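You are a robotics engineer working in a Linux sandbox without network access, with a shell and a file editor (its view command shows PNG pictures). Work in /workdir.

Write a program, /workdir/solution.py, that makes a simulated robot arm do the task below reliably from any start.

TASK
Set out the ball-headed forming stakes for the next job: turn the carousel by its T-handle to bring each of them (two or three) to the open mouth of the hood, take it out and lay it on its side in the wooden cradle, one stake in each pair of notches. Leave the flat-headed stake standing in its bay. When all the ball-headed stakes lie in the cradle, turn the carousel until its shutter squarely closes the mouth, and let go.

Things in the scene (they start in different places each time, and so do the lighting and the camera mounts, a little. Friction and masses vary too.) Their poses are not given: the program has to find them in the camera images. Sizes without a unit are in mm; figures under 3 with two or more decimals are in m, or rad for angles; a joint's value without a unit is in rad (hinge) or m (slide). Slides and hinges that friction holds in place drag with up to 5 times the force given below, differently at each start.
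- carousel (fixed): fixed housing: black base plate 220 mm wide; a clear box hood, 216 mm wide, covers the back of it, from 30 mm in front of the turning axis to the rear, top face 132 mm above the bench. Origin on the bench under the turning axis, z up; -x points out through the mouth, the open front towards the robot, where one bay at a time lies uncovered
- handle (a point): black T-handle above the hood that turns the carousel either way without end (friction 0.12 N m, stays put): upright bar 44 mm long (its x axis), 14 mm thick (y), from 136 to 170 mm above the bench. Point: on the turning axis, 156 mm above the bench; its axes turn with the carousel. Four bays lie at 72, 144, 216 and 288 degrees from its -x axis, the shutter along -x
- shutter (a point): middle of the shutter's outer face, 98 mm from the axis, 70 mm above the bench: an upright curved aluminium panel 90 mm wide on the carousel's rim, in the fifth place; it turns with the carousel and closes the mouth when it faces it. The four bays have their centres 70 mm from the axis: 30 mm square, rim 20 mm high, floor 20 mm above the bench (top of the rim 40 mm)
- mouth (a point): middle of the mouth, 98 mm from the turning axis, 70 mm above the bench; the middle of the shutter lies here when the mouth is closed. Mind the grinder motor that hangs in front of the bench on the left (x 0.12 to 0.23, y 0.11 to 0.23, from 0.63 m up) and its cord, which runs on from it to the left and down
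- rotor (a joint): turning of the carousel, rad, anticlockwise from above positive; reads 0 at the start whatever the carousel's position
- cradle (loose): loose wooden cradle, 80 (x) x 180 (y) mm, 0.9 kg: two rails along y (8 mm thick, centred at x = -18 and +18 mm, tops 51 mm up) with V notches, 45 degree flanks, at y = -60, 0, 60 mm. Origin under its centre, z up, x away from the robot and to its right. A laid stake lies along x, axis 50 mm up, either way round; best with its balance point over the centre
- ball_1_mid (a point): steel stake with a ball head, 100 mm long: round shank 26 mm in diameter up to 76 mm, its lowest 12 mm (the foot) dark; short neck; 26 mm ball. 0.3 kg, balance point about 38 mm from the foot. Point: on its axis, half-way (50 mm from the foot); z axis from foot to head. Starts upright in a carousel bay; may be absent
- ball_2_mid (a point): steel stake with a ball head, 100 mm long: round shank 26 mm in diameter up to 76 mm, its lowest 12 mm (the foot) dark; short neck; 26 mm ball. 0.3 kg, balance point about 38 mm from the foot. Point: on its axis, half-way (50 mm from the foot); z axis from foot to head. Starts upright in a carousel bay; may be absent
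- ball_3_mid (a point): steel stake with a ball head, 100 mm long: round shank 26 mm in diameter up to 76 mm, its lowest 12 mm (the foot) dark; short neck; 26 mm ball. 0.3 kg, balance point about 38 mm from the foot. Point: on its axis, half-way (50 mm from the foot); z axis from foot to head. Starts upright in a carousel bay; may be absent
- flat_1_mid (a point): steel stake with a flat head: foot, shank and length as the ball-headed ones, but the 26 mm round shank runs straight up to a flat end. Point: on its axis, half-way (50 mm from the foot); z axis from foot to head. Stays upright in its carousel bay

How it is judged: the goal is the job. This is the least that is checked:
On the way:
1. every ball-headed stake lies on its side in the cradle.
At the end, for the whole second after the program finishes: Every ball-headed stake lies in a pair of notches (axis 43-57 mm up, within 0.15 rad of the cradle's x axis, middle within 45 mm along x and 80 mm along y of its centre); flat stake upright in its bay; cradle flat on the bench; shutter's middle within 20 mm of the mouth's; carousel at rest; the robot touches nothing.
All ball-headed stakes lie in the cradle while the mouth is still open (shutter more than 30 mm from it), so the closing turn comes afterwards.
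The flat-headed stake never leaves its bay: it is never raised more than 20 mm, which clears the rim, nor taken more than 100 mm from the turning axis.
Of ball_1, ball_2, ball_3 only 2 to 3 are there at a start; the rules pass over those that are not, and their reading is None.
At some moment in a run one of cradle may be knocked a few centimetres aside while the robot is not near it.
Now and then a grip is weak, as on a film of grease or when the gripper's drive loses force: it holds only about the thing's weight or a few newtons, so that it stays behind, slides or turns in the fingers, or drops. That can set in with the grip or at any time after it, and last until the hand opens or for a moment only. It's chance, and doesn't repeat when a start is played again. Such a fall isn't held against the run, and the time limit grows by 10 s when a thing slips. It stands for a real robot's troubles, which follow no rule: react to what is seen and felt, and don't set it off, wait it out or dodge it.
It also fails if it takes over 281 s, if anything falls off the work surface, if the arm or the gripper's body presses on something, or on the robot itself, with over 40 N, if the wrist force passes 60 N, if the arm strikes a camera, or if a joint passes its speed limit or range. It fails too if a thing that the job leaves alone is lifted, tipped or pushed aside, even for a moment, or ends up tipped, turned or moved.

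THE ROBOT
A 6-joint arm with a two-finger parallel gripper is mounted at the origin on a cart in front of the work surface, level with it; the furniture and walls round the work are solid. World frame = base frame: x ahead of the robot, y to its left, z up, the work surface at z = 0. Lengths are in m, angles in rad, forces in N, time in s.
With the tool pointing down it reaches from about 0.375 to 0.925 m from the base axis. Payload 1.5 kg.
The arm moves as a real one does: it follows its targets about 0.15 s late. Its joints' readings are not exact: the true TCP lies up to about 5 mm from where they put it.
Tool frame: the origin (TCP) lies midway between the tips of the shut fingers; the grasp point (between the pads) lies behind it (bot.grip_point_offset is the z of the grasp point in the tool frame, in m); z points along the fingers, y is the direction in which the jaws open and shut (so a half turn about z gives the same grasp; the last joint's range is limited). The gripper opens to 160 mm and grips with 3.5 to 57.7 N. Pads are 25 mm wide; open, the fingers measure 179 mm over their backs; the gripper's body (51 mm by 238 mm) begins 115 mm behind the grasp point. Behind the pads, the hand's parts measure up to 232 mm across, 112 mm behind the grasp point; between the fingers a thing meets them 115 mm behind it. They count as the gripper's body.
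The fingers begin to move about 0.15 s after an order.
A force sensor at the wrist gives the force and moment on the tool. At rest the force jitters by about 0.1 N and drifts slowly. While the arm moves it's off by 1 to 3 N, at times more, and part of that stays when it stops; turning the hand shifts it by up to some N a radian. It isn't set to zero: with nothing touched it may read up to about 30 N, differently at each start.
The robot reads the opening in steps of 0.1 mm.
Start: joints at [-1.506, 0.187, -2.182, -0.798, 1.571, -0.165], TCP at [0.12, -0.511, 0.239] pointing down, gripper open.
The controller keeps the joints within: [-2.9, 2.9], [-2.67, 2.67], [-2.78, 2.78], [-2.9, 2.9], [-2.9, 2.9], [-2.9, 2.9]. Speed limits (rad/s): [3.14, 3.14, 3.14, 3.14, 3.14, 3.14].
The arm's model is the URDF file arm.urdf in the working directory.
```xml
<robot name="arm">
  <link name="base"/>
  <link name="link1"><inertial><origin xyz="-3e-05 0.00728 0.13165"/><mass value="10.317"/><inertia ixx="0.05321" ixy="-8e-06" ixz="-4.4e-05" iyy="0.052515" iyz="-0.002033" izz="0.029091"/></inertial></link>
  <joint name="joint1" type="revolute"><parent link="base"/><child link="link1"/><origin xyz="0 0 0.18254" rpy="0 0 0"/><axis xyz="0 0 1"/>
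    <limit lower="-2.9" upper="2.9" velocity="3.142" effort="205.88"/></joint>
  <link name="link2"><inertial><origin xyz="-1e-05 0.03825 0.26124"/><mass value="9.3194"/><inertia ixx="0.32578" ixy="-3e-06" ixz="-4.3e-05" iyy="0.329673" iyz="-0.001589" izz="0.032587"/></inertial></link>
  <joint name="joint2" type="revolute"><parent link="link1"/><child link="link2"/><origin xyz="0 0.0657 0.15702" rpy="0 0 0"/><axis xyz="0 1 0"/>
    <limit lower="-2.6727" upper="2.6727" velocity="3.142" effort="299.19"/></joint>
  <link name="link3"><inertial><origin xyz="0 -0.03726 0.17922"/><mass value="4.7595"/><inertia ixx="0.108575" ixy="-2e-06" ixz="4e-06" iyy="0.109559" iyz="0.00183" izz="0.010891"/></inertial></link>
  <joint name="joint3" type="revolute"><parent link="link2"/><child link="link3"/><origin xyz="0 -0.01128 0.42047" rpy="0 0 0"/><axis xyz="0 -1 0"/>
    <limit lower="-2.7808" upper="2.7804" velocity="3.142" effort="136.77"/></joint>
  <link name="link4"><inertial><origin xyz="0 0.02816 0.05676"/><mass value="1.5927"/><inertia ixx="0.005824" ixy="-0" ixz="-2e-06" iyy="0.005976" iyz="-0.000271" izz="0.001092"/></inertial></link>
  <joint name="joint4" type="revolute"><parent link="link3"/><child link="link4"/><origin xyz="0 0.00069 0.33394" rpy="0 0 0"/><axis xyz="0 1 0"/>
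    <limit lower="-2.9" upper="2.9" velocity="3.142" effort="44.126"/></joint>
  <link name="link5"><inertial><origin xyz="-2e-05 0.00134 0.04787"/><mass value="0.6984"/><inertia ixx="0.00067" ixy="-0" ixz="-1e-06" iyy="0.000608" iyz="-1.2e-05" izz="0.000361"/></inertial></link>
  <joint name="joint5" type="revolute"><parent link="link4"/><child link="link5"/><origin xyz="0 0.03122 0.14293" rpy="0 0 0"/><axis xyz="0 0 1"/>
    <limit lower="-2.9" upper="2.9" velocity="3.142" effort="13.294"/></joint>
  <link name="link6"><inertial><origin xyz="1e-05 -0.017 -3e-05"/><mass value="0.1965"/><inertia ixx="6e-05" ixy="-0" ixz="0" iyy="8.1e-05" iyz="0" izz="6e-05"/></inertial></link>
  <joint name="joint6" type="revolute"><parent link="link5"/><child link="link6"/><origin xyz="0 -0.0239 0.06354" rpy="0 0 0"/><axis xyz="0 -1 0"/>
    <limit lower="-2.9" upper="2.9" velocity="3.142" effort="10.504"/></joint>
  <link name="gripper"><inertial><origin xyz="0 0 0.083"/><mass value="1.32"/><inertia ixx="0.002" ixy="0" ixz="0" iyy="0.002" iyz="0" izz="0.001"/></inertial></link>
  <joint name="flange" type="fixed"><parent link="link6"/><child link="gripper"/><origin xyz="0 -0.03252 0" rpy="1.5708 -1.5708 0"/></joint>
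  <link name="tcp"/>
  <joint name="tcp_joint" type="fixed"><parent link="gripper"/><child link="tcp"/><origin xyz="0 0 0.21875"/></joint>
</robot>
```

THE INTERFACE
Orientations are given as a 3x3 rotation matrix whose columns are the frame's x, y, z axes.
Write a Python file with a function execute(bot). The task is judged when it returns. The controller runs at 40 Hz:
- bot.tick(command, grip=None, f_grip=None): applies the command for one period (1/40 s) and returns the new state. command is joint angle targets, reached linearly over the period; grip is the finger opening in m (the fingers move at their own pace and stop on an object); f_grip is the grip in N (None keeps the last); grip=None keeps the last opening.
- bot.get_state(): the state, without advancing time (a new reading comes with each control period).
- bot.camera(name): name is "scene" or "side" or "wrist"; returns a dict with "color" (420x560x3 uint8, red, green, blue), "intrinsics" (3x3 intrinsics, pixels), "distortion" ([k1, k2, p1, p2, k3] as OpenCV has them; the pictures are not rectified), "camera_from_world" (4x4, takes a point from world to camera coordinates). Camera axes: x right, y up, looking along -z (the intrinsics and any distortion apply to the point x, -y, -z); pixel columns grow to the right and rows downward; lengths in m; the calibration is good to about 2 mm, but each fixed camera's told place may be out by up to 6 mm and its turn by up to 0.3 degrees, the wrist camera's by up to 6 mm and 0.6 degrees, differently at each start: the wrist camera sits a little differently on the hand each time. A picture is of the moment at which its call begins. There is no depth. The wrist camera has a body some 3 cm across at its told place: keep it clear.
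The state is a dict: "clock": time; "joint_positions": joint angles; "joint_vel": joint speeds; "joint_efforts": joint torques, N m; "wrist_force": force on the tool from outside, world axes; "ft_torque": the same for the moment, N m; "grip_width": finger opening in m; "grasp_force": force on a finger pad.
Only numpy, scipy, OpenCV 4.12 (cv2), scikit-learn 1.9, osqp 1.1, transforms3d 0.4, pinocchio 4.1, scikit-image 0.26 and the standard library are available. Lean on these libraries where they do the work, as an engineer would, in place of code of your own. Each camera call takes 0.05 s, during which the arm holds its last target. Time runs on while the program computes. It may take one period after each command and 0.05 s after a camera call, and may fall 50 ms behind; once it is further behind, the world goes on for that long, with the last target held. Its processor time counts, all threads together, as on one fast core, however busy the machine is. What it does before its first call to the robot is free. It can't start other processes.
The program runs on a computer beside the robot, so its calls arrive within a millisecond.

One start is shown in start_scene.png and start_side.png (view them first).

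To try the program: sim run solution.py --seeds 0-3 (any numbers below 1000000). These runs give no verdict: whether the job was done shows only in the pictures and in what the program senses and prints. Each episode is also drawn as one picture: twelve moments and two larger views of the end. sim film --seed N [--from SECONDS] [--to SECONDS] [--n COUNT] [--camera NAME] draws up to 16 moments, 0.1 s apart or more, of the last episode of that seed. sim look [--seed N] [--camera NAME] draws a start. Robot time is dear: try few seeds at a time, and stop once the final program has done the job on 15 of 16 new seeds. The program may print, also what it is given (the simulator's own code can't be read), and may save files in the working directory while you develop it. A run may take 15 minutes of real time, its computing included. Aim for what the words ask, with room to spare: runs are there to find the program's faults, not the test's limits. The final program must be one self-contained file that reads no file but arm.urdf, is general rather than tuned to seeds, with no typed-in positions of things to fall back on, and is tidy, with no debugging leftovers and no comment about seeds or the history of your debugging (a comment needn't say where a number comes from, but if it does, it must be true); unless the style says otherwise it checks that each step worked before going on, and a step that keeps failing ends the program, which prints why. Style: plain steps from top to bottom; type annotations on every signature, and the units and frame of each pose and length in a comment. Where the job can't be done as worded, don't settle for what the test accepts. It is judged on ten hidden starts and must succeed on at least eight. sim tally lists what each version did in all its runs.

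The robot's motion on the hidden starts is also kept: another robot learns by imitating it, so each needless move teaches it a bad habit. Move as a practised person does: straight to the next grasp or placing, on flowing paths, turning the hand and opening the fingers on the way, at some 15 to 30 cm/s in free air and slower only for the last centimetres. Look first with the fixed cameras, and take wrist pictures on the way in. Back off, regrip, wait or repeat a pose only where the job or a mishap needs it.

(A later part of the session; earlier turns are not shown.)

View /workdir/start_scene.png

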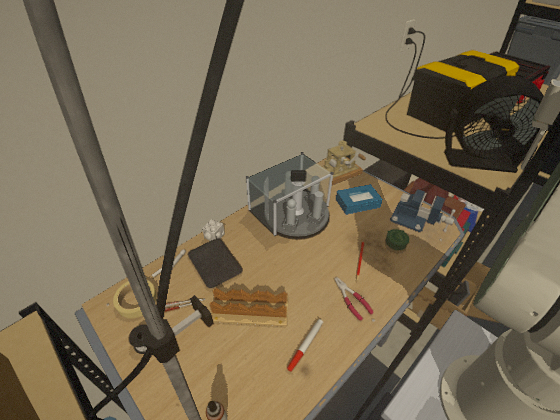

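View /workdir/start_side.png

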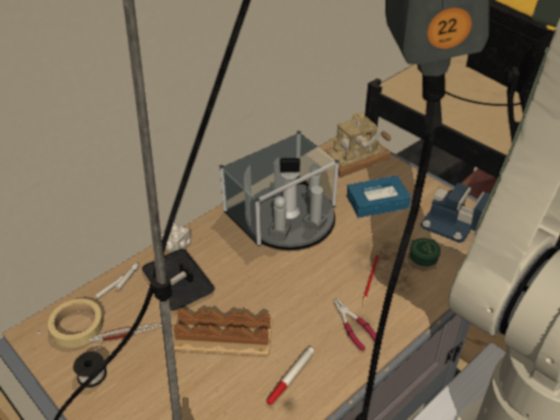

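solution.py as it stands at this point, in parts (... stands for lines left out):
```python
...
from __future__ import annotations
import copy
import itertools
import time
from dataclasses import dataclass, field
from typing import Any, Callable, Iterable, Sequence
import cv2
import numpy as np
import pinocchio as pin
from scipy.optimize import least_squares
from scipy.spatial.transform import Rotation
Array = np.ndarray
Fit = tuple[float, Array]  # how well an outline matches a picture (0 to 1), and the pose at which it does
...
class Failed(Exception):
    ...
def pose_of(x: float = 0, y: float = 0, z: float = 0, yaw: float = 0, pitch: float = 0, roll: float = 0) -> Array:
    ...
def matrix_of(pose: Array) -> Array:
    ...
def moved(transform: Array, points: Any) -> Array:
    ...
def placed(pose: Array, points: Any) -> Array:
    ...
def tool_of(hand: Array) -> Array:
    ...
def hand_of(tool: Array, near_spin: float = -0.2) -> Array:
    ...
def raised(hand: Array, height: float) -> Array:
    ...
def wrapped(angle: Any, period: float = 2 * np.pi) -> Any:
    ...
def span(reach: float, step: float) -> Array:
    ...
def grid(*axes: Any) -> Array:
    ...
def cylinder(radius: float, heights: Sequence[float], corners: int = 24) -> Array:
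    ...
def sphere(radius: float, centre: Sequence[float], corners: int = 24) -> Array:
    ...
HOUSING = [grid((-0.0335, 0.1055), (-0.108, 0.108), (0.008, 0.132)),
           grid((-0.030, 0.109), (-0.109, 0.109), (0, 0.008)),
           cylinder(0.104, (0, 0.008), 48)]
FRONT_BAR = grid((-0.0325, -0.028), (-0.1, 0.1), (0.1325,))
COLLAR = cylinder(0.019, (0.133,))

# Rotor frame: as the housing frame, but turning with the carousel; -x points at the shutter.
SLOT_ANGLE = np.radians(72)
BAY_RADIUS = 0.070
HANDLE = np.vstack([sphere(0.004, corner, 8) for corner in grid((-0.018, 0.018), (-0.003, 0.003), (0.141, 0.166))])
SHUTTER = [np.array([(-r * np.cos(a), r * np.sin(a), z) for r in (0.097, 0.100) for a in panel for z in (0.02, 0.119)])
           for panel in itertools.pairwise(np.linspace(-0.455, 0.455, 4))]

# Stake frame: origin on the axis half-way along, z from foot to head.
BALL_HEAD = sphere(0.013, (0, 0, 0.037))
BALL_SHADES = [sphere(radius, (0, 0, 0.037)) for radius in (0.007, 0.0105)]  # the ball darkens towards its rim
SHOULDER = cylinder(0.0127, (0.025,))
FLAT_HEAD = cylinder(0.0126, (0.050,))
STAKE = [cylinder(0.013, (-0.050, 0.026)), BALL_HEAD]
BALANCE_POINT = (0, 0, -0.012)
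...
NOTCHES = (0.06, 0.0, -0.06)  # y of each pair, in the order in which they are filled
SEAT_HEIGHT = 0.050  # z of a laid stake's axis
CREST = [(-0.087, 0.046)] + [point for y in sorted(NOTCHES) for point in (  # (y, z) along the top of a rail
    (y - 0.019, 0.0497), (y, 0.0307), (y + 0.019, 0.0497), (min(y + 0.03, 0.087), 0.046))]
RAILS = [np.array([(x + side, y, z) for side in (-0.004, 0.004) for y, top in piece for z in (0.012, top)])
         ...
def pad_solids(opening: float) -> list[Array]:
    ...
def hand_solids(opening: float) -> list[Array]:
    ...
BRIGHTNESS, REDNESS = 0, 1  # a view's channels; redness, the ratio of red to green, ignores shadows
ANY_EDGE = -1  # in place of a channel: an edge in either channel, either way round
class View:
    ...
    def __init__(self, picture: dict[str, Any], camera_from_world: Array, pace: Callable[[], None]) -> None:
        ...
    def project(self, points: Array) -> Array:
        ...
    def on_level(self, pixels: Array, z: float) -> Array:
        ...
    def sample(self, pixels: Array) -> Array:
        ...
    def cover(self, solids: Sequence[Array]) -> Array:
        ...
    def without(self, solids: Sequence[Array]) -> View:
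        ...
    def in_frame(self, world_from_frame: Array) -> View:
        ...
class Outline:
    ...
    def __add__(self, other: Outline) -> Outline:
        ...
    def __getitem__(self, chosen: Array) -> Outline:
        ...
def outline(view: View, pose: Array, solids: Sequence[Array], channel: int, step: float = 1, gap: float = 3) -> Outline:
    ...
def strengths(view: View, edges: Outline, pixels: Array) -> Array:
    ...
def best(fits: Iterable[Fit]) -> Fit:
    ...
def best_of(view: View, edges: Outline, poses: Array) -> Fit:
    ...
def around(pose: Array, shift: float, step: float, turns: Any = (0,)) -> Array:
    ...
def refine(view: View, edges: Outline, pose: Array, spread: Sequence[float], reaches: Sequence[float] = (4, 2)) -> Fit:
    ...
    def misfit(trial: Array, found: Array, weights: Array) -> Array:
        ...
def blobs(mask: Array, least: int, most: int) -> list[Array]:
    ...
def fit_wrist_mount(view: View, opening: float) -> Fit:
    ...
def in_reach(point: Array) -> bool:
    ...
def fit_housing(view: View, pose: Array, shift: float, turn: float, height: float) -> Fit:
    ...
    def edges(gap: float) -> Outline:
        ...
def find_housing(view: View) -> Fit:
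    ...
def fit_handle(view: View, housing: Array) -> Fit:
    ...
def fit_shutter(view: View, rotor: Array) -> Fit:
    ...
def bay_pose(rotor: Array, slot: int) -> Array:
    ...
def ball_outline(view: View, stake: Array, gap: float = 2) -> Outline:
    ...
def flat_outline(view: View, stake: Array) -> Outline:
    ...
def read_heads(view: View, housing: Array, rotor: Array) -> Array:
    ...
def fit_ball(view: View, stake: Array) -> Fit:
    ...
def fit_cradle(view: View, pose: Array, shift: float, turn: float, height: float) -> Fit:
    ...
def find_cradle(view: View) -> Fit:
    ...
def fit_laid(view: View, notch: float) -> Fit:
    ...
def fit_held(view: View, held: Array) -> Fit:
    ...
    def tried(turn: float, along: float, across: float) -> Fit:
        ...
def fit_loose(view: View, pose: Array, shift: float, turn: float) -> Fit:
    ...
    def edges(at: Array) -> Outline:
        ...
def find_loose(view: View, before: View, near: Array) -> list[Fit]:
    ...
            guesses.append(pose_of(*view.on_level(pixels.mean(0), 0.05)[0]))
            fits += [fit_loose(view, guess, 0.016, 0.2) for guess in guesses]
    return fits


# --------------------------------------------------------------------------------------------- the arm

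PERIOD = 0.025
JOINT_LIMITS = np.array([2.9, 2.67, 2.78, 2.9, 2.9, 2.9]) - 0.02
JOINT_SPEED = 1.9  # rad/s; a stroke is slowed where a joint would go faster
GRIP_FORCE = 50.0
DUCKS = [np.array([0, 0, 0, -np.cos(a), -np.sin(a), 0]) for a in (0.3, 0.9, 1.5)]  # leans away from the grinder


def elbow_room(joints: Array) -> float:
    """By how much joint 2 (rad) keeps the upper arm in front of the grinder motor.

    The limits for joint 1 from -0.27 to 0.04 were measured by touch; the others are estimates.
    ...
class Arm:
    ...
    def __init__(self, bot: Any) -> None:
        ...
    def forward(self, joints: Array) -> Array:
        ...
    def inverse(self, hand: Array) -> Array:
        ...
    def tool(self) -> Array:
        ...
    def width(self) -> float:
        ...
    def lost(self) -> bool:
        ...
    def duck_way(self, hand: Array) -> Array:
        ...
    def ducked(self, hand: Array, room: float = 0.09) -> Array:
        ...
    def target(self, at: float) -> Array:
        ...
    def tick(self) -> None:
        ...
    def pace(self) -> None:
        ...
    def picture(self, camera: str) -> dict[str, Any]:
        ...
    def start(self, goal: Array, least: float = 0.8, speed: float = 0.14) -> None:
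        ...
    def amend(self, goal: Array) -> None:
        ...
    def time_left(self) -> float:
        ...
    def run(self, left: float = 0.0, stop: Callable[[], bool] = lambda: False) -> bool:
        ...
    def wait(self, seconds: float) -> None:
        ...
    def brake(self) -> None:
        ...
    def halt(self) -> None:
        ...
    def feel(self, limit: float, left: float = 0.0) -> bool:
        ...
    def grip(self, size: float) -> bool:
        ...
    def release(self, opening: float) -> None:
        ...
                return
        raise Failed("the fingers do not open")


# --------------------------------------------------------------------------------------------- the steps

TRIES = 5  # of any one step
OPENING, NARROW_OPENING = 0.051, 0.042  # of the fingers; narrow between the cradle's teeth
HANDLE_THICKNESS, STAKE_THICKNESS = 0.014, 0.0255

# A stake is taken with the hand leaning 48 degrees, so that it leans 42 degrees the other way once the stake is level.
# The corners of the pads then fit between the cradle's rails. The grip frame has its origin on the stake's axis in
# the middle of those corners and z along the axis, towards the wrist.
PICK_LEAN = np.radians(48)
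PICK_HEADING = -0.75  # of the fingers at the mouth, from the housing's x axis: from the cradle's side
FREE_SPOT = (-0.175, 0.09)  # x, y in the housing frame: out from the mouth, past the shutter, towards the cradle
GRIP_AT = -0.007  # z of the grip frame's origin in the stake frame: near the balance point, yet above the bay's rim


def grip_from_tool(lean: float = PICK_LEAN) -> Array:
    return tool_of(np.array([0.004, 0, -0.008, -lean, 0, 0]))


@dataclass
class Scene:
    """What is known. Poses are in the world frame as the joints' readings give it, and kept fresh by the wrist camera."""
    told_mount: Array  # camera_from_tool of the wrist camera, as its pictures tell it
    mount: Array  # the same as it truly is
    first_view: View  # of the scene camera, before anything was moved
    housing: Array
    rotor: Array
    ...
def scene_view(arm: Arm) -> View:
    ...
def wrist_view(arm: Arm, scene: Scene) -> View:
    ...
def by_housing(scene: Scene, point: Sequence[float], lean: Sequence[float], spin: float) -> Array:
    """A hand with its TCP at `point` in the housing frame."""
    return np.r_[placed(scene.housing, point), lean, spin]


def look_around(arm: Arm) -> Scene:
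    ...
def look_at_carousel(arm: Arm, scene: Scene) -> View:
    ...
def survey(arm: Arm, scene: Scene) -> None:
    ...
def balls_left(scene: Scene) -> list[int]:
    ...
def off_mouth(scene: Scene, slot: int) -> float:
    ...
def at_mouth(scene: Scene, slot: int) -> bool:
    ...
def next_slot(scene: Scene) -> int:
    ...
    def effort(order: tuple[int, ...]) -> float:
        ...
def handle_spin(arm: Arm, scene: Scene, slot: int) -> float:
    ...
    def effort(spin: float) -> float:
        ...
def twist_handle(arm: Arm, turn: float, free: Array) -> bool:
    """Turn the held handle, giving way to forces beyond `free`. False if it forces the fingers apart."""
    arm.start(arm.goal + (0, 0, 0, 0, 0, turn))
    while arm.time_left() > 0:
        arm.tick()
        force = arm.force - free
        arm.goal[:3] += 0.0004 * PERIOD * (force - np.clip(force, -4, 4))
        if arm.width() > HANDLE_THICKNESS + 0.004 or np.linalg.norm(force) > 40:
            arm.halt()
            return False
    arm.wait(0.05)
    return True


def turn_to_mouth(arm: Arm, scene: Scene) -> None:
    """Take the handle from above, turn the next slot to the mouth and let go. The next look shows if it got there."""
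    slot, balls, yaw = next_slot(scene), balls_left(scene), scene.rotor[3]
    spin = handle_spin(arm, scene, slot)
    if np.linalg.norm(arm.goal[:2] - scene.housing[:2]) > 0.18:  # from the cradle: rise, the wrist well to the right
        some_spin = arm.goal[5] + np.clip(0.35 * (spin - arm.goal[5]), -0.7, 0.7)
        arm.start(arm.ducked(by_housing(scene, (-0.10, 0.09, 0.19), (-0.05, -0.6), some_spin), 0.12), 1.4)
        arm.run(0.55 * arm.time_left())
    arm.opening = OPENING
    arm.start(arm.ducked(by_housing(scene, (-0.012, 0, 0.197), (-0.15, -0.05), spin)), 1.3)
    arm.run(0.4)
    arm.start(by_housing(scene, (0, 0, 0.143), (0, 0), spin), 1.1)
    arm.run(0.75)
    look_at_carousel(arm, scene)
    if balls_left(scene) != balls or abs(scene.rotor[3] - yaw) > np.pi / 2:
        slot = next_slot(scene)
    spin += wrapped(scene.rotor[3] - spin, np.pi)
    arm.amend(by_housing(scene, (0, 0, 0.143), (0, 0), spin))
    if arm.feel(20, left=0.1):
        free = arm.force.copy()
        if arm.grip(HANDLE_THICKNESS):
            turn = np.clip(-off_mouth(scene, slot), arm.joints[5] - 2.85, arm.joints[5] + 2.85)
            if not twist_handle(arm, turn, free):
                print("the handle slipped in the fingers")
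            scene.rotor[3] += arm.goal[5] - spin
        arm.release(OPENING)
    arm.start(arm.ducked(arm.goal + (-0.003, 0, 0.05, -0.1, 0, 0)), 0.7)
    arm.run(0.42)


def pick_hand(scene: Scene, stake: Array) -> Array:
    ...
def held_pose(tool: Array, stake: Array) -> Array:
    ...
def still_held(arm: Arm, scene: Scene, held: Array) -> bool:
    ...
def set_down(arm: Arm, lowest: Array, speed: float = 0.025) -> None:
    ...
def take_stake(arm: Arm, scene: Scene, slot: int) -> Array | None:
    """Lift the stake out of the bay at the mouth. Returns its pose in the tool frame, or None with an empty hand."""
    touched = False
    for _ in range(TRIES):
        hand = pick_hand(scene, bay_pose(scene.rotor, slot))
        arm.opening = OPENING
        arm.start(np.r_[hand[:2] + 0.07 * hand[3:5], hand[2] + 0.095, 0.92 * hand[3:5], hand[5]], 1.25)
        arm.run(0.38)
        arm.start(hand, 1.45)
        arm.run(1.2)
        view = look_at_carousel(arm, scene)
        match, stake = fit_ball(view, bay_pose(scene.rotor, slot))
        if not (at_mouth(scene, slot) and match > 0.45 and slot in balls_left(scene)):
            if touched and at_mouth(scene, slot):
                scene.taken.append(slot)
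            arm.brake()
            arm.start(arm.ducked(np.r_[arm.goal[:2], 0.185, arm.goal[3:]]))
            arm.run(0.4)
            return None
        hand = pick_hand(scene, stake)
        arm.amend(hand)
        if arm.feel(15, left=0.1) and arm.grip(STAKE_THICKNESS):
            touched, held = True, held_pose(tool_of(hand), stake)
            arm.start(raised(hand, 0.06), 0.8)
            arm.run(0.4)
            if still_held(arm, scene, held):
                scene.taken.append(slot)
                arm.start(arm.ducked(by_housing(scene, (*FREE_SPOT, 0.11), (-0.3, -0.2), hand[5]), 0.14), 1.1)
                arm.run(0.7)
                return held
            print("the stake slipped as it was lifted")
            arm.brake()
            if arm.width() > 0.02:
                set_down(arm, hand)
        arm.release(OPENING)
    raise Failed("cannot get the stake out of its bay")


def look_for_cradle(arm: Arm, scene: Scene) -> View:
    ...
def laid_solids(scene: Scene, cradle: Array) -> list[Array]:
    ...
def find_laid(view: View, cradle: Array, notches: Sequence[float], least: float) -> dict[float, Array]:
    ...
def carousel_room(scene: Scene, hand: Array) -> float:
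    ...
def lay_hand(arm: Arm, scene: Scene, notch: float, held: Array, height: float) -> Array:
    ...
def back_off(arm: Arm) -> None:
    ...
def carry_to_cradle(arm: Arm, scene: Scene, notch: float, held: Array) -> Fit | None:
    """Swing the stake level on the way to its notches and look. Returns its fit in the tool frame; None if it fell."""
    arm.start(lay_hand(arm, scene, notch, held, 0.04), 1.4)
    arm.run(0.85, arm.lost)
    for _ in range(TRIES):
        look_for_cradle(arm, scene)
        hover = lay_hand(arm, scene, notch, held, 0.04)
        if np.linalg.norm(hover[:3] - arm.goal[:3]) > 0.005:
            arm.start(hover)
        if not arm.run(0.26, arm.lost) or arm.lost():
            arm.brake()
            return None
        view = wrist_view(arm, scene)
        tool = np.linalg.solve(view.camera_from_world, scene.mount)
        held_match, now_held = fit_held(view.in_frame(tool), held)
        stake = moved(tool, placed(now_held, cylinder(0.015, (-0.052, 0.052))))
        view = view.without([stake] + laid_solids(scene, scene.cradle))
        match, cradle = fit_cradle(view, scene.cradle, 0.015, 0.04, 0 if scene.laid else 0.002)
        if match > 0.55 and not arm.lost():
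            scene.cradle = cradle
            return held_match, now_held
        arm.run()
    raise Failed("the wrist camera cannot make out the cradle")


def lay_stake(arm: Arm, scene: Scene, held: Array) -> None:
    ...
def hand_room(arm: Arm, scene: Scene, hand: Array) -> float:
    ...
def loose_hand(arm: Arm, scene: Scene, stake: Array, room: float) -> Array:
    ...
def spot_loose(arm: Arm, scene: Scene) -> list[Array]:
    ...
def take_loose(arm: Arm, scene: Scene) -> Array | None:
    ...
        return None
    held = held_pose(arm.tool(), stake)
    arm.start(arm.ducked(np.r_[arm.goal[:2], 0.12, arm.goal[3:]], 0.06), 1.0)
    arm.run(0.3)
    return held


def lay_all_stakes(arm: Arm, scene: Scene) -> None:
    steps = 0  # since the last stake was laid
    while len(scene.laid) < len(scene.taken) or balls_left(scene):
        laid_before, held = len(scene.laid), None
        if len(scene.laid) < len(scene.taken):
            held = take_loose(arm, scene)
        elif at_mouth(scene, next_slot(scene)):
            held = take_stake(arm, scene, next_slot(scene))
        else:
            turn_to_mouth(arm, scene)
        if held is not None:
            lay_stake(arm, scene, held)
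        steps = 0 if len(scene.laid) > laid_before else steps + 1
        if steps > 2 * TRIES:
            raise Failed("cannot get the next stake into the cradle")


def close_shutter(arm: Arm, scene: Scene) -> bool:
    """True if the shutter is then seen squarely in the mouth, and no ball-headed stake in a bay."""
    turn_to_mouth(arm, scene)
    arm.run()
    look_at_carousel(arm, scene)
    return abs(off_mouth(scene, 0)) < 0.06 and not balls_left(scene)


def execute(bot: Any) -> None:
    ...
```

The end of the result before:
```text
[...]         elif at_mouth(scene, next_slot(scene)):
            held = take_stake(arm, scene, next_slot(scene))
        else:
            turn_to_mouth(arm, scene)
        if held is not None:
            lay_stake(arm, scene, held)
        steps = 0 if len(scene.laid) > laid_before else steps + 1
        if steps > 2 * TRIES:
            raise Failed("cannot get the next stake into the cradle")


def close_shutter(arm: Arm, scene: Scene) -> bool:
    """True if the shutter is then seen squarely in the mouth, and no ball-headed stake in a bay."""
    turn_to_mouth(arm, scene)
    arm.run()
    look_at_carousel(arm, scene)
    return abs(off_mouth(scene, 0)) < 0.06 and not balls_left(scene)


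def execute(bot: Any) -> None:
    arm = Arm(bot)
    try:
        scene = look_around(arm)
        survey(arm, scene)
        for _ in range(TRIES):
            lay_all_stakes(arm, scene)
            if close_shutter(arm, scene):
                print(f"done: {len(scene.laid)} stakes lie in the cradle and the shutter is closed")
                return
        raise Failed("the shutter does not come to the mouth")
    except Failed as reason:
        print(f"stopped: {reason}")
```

```bash
cd /workdir && python - <<'E'
s=open('solution.py').read()
def rep(a,b):
    global s
    assert s.count(a)==1,a
    s=s.replace(a,b)
rep('''"""What is known. Poses are in the world frame as the joints' readings give it, and kept fresh by the wrist camera."""''',
    '''"""What is known. Poses are in the world frame as the joints' readings give it; each close look renews them."""''')
rep('''        if not arm.run(0.26, arm.lost) or arm.lost():
''','''        arm.run(0.26, arm.lost)
        if arm.lost():
''')
rep("np.linalg.norm(force) > 40:","np.linalg.norm(force) > 35:")
rep('''OPENING, NARROW_OPENING = 0.051, 0.042  # of the fingers; narrow between the cradle's teeth
HANDLE_THICKNESS, STAKE_THICKNESS = 0.014, 0.0255
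''','''OPENING, NARROW_OPENING = 0.051, 0.042  # m, of the fingers; narrow between the cradle's teeth
HANDLE_THICKNESS, STAKE_THICKNESS = 0.014, 0.0255  # m, as the fingers read them
HANDLE_GRIP = (0, 0, 0.143)  # m, housing frame: the TCP with the pads round the handle
''')
s=s.replace("by_housing(scene, (0, 0, 0.143),","by_housing(scene, HANDLE_GRIP,")
rep("PICK_HEADING = -0.75  # of the fingers at the mouth, from the housing's x axis: from the cradle's side","PICK_HEADING = -0.75  # rad from the housing's x axis: the fingers come to the mouth from the cradle's side")
rep("FREE_SPOT = (-0.175, 0.09)  # x, y in the housing frame:","FREE_SPOT = (-0.175, 0.09)  # m, housing frame:")
rep("GRIP_AT = -0.007  # z of the grip frame's origin in the stake frame: near the balance point, yet above the bay's rim","GRIP_AT = -0.007  # m, z of the grip frame's origin in the stake frame: near the balance point, above the bay's rim")
rep("PERIOD = 0.025\n","PERIOD = 0.025  # s\n")
rep("2.9, 2.9, 2.9]) - 0.02\n","2.9, 2.9, 2.9]) - 0.02  # rad\n")
rep("GRIP_FORCE = 50.0\n","GRIP_FORCE = 50.0  # N\n")
rep("BAY_RADIUS = 0.070\n","BAY_RADIUS = 0.070  # from the axis to a bay's centre\n")
rep('''    """A hand with its TCP at `point` in the housing frame."""''','''    """A hand with its TCP at `point` (m, housing frame); `lean` and `spin` (rad) are in the world frame."""''')
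rep('''(-0.15, -0.05), spin)), 1.3)
''','''(-0.15, -0.05), spin)), 1.3)  # above the handle
''')
rep('''    arm.start(arm.ducked(arm.goal + (-0.003, 0, 0.05, -0.1, 0, 0)), 0.7)
''','''    arm.start(arm.ducked(arm.goal + (-0.003, 0, 0.05, -0.1, 0, 0)), 0.7)  # up and off the handle
''')
rep('''        arm.start(np.r_[hand[:2] + 0.07 * hand[3:5], hand[2] + 0.095, 0.92 * hand[3:5], hand[5]], 1.25)
''','''        above = np.r_[hand[:2] + 0.07 * hand[3:5], hand[2] + 0.095, 0.92 * hand[3:5], hand[5]]
        arm.start(above, 1.25)
''')
rep('''            if touched and at_mouth(scene, slot):
''','''            if touched and at_mouth(scene, slot):  # it has fallen out of its bay
''')
rep('''def lay_all_stakes(arm: Arm, scene: Scene) -> None:
''','''def lay_all_stakes(arm: Arm, scene: Scene) -> None:
    """Turn, take and lay until no ball-headed stake is left in a bay or lies about."""
''')
rep('''    """True if the shutter is then seen squarely in the mouth, and no ball-headed stake in a bay."""
    turn_to_mouth(arm, scene)
    arm.run()
    look_at_carousel(arm, scene)
    return abs(off_mouth(scene, 0)) < 0.06 and not balls_left(scene)
''','''    """True if the shutter is then seen squarely in the mouth, and every ball-headed stake in the cradle."""
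    turn_to_mouth(arm, scene)
    view = look_for_cradle(arm, scene)
    scene.laid = find_laid(view, scene.cradle_seen, list(scene.laid), 0.5)
    arm.run()
    look_at_carousel(arm, scene)
    return abs(off_mouth(scene, 0)) < 0.06 and not balls_left(scene) and len(scene.laid) == len(scene.taken)
''')
open('solution.py','w').write(s)
E
awk 'length>120{print FILENAME": "FNR": "length}' solution.py; python dev/dry.py 6 | head -2; sim run solution.py --seeds 100-103 --film
```

```text
  elbow   body    camera  wrist   j4z     limit   -qd     -speed  -q1     -duck   f-hood  f-handl f-shut f-stake bodyz 44.666666666665215
survey 
seed 100: ran (34.81 s, 0.31 s of it while the program computed)
  peaks (forces smoothed over 0.04 s; joint_speed as a share of its limit): {'wrist_N': 14.88, 'joint_speed': 0.57}
  printed:
    done: 2 stakes lie in the cradle and the shutter is closed
seed 101: ran (47.98 s, 0.31 s of it while the program computed)
  peaks (forces smoothed over 0.04 s; joint_speed as a share of its limit): {'wrist_N': 17.57, 'joint_speed': 0.6}
  printed:
    done: 3 stakes lie in the cradle and the shutter is closed
seed 102: ran (36.93 s, 0.3 s of it while the program computed)
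  peaks (forces smoothed over 0.04 s; joint_speed as a share of its limit): {'wrist_N': 10.94, 'joint_speed': 0.6}
  printed:
    done: 2 stakes lie in the cradle and the shutter is closed
seed 103: ran (34.97 s, 0.37 s of it while the program computed)
  peaks (forces smoothed over 0.04 s; joint_speed as a share of its limit): {'wrist_N': 17.53, 'joint_speed': 0.67}
  printed:
    done: 2 stakes lie in the cradle and the shutter is closed
seed 100 drawn, picture: /workdir/pics/film_35_100.png
seed 101 drawn, picture: /workdir/pics/film_35_101.png
seed 102 drawn, picture: /workdir/pics/film_35_102.png
seed 103 drawn, picture: /workdir/pics/film_35_103.png
4 run
```

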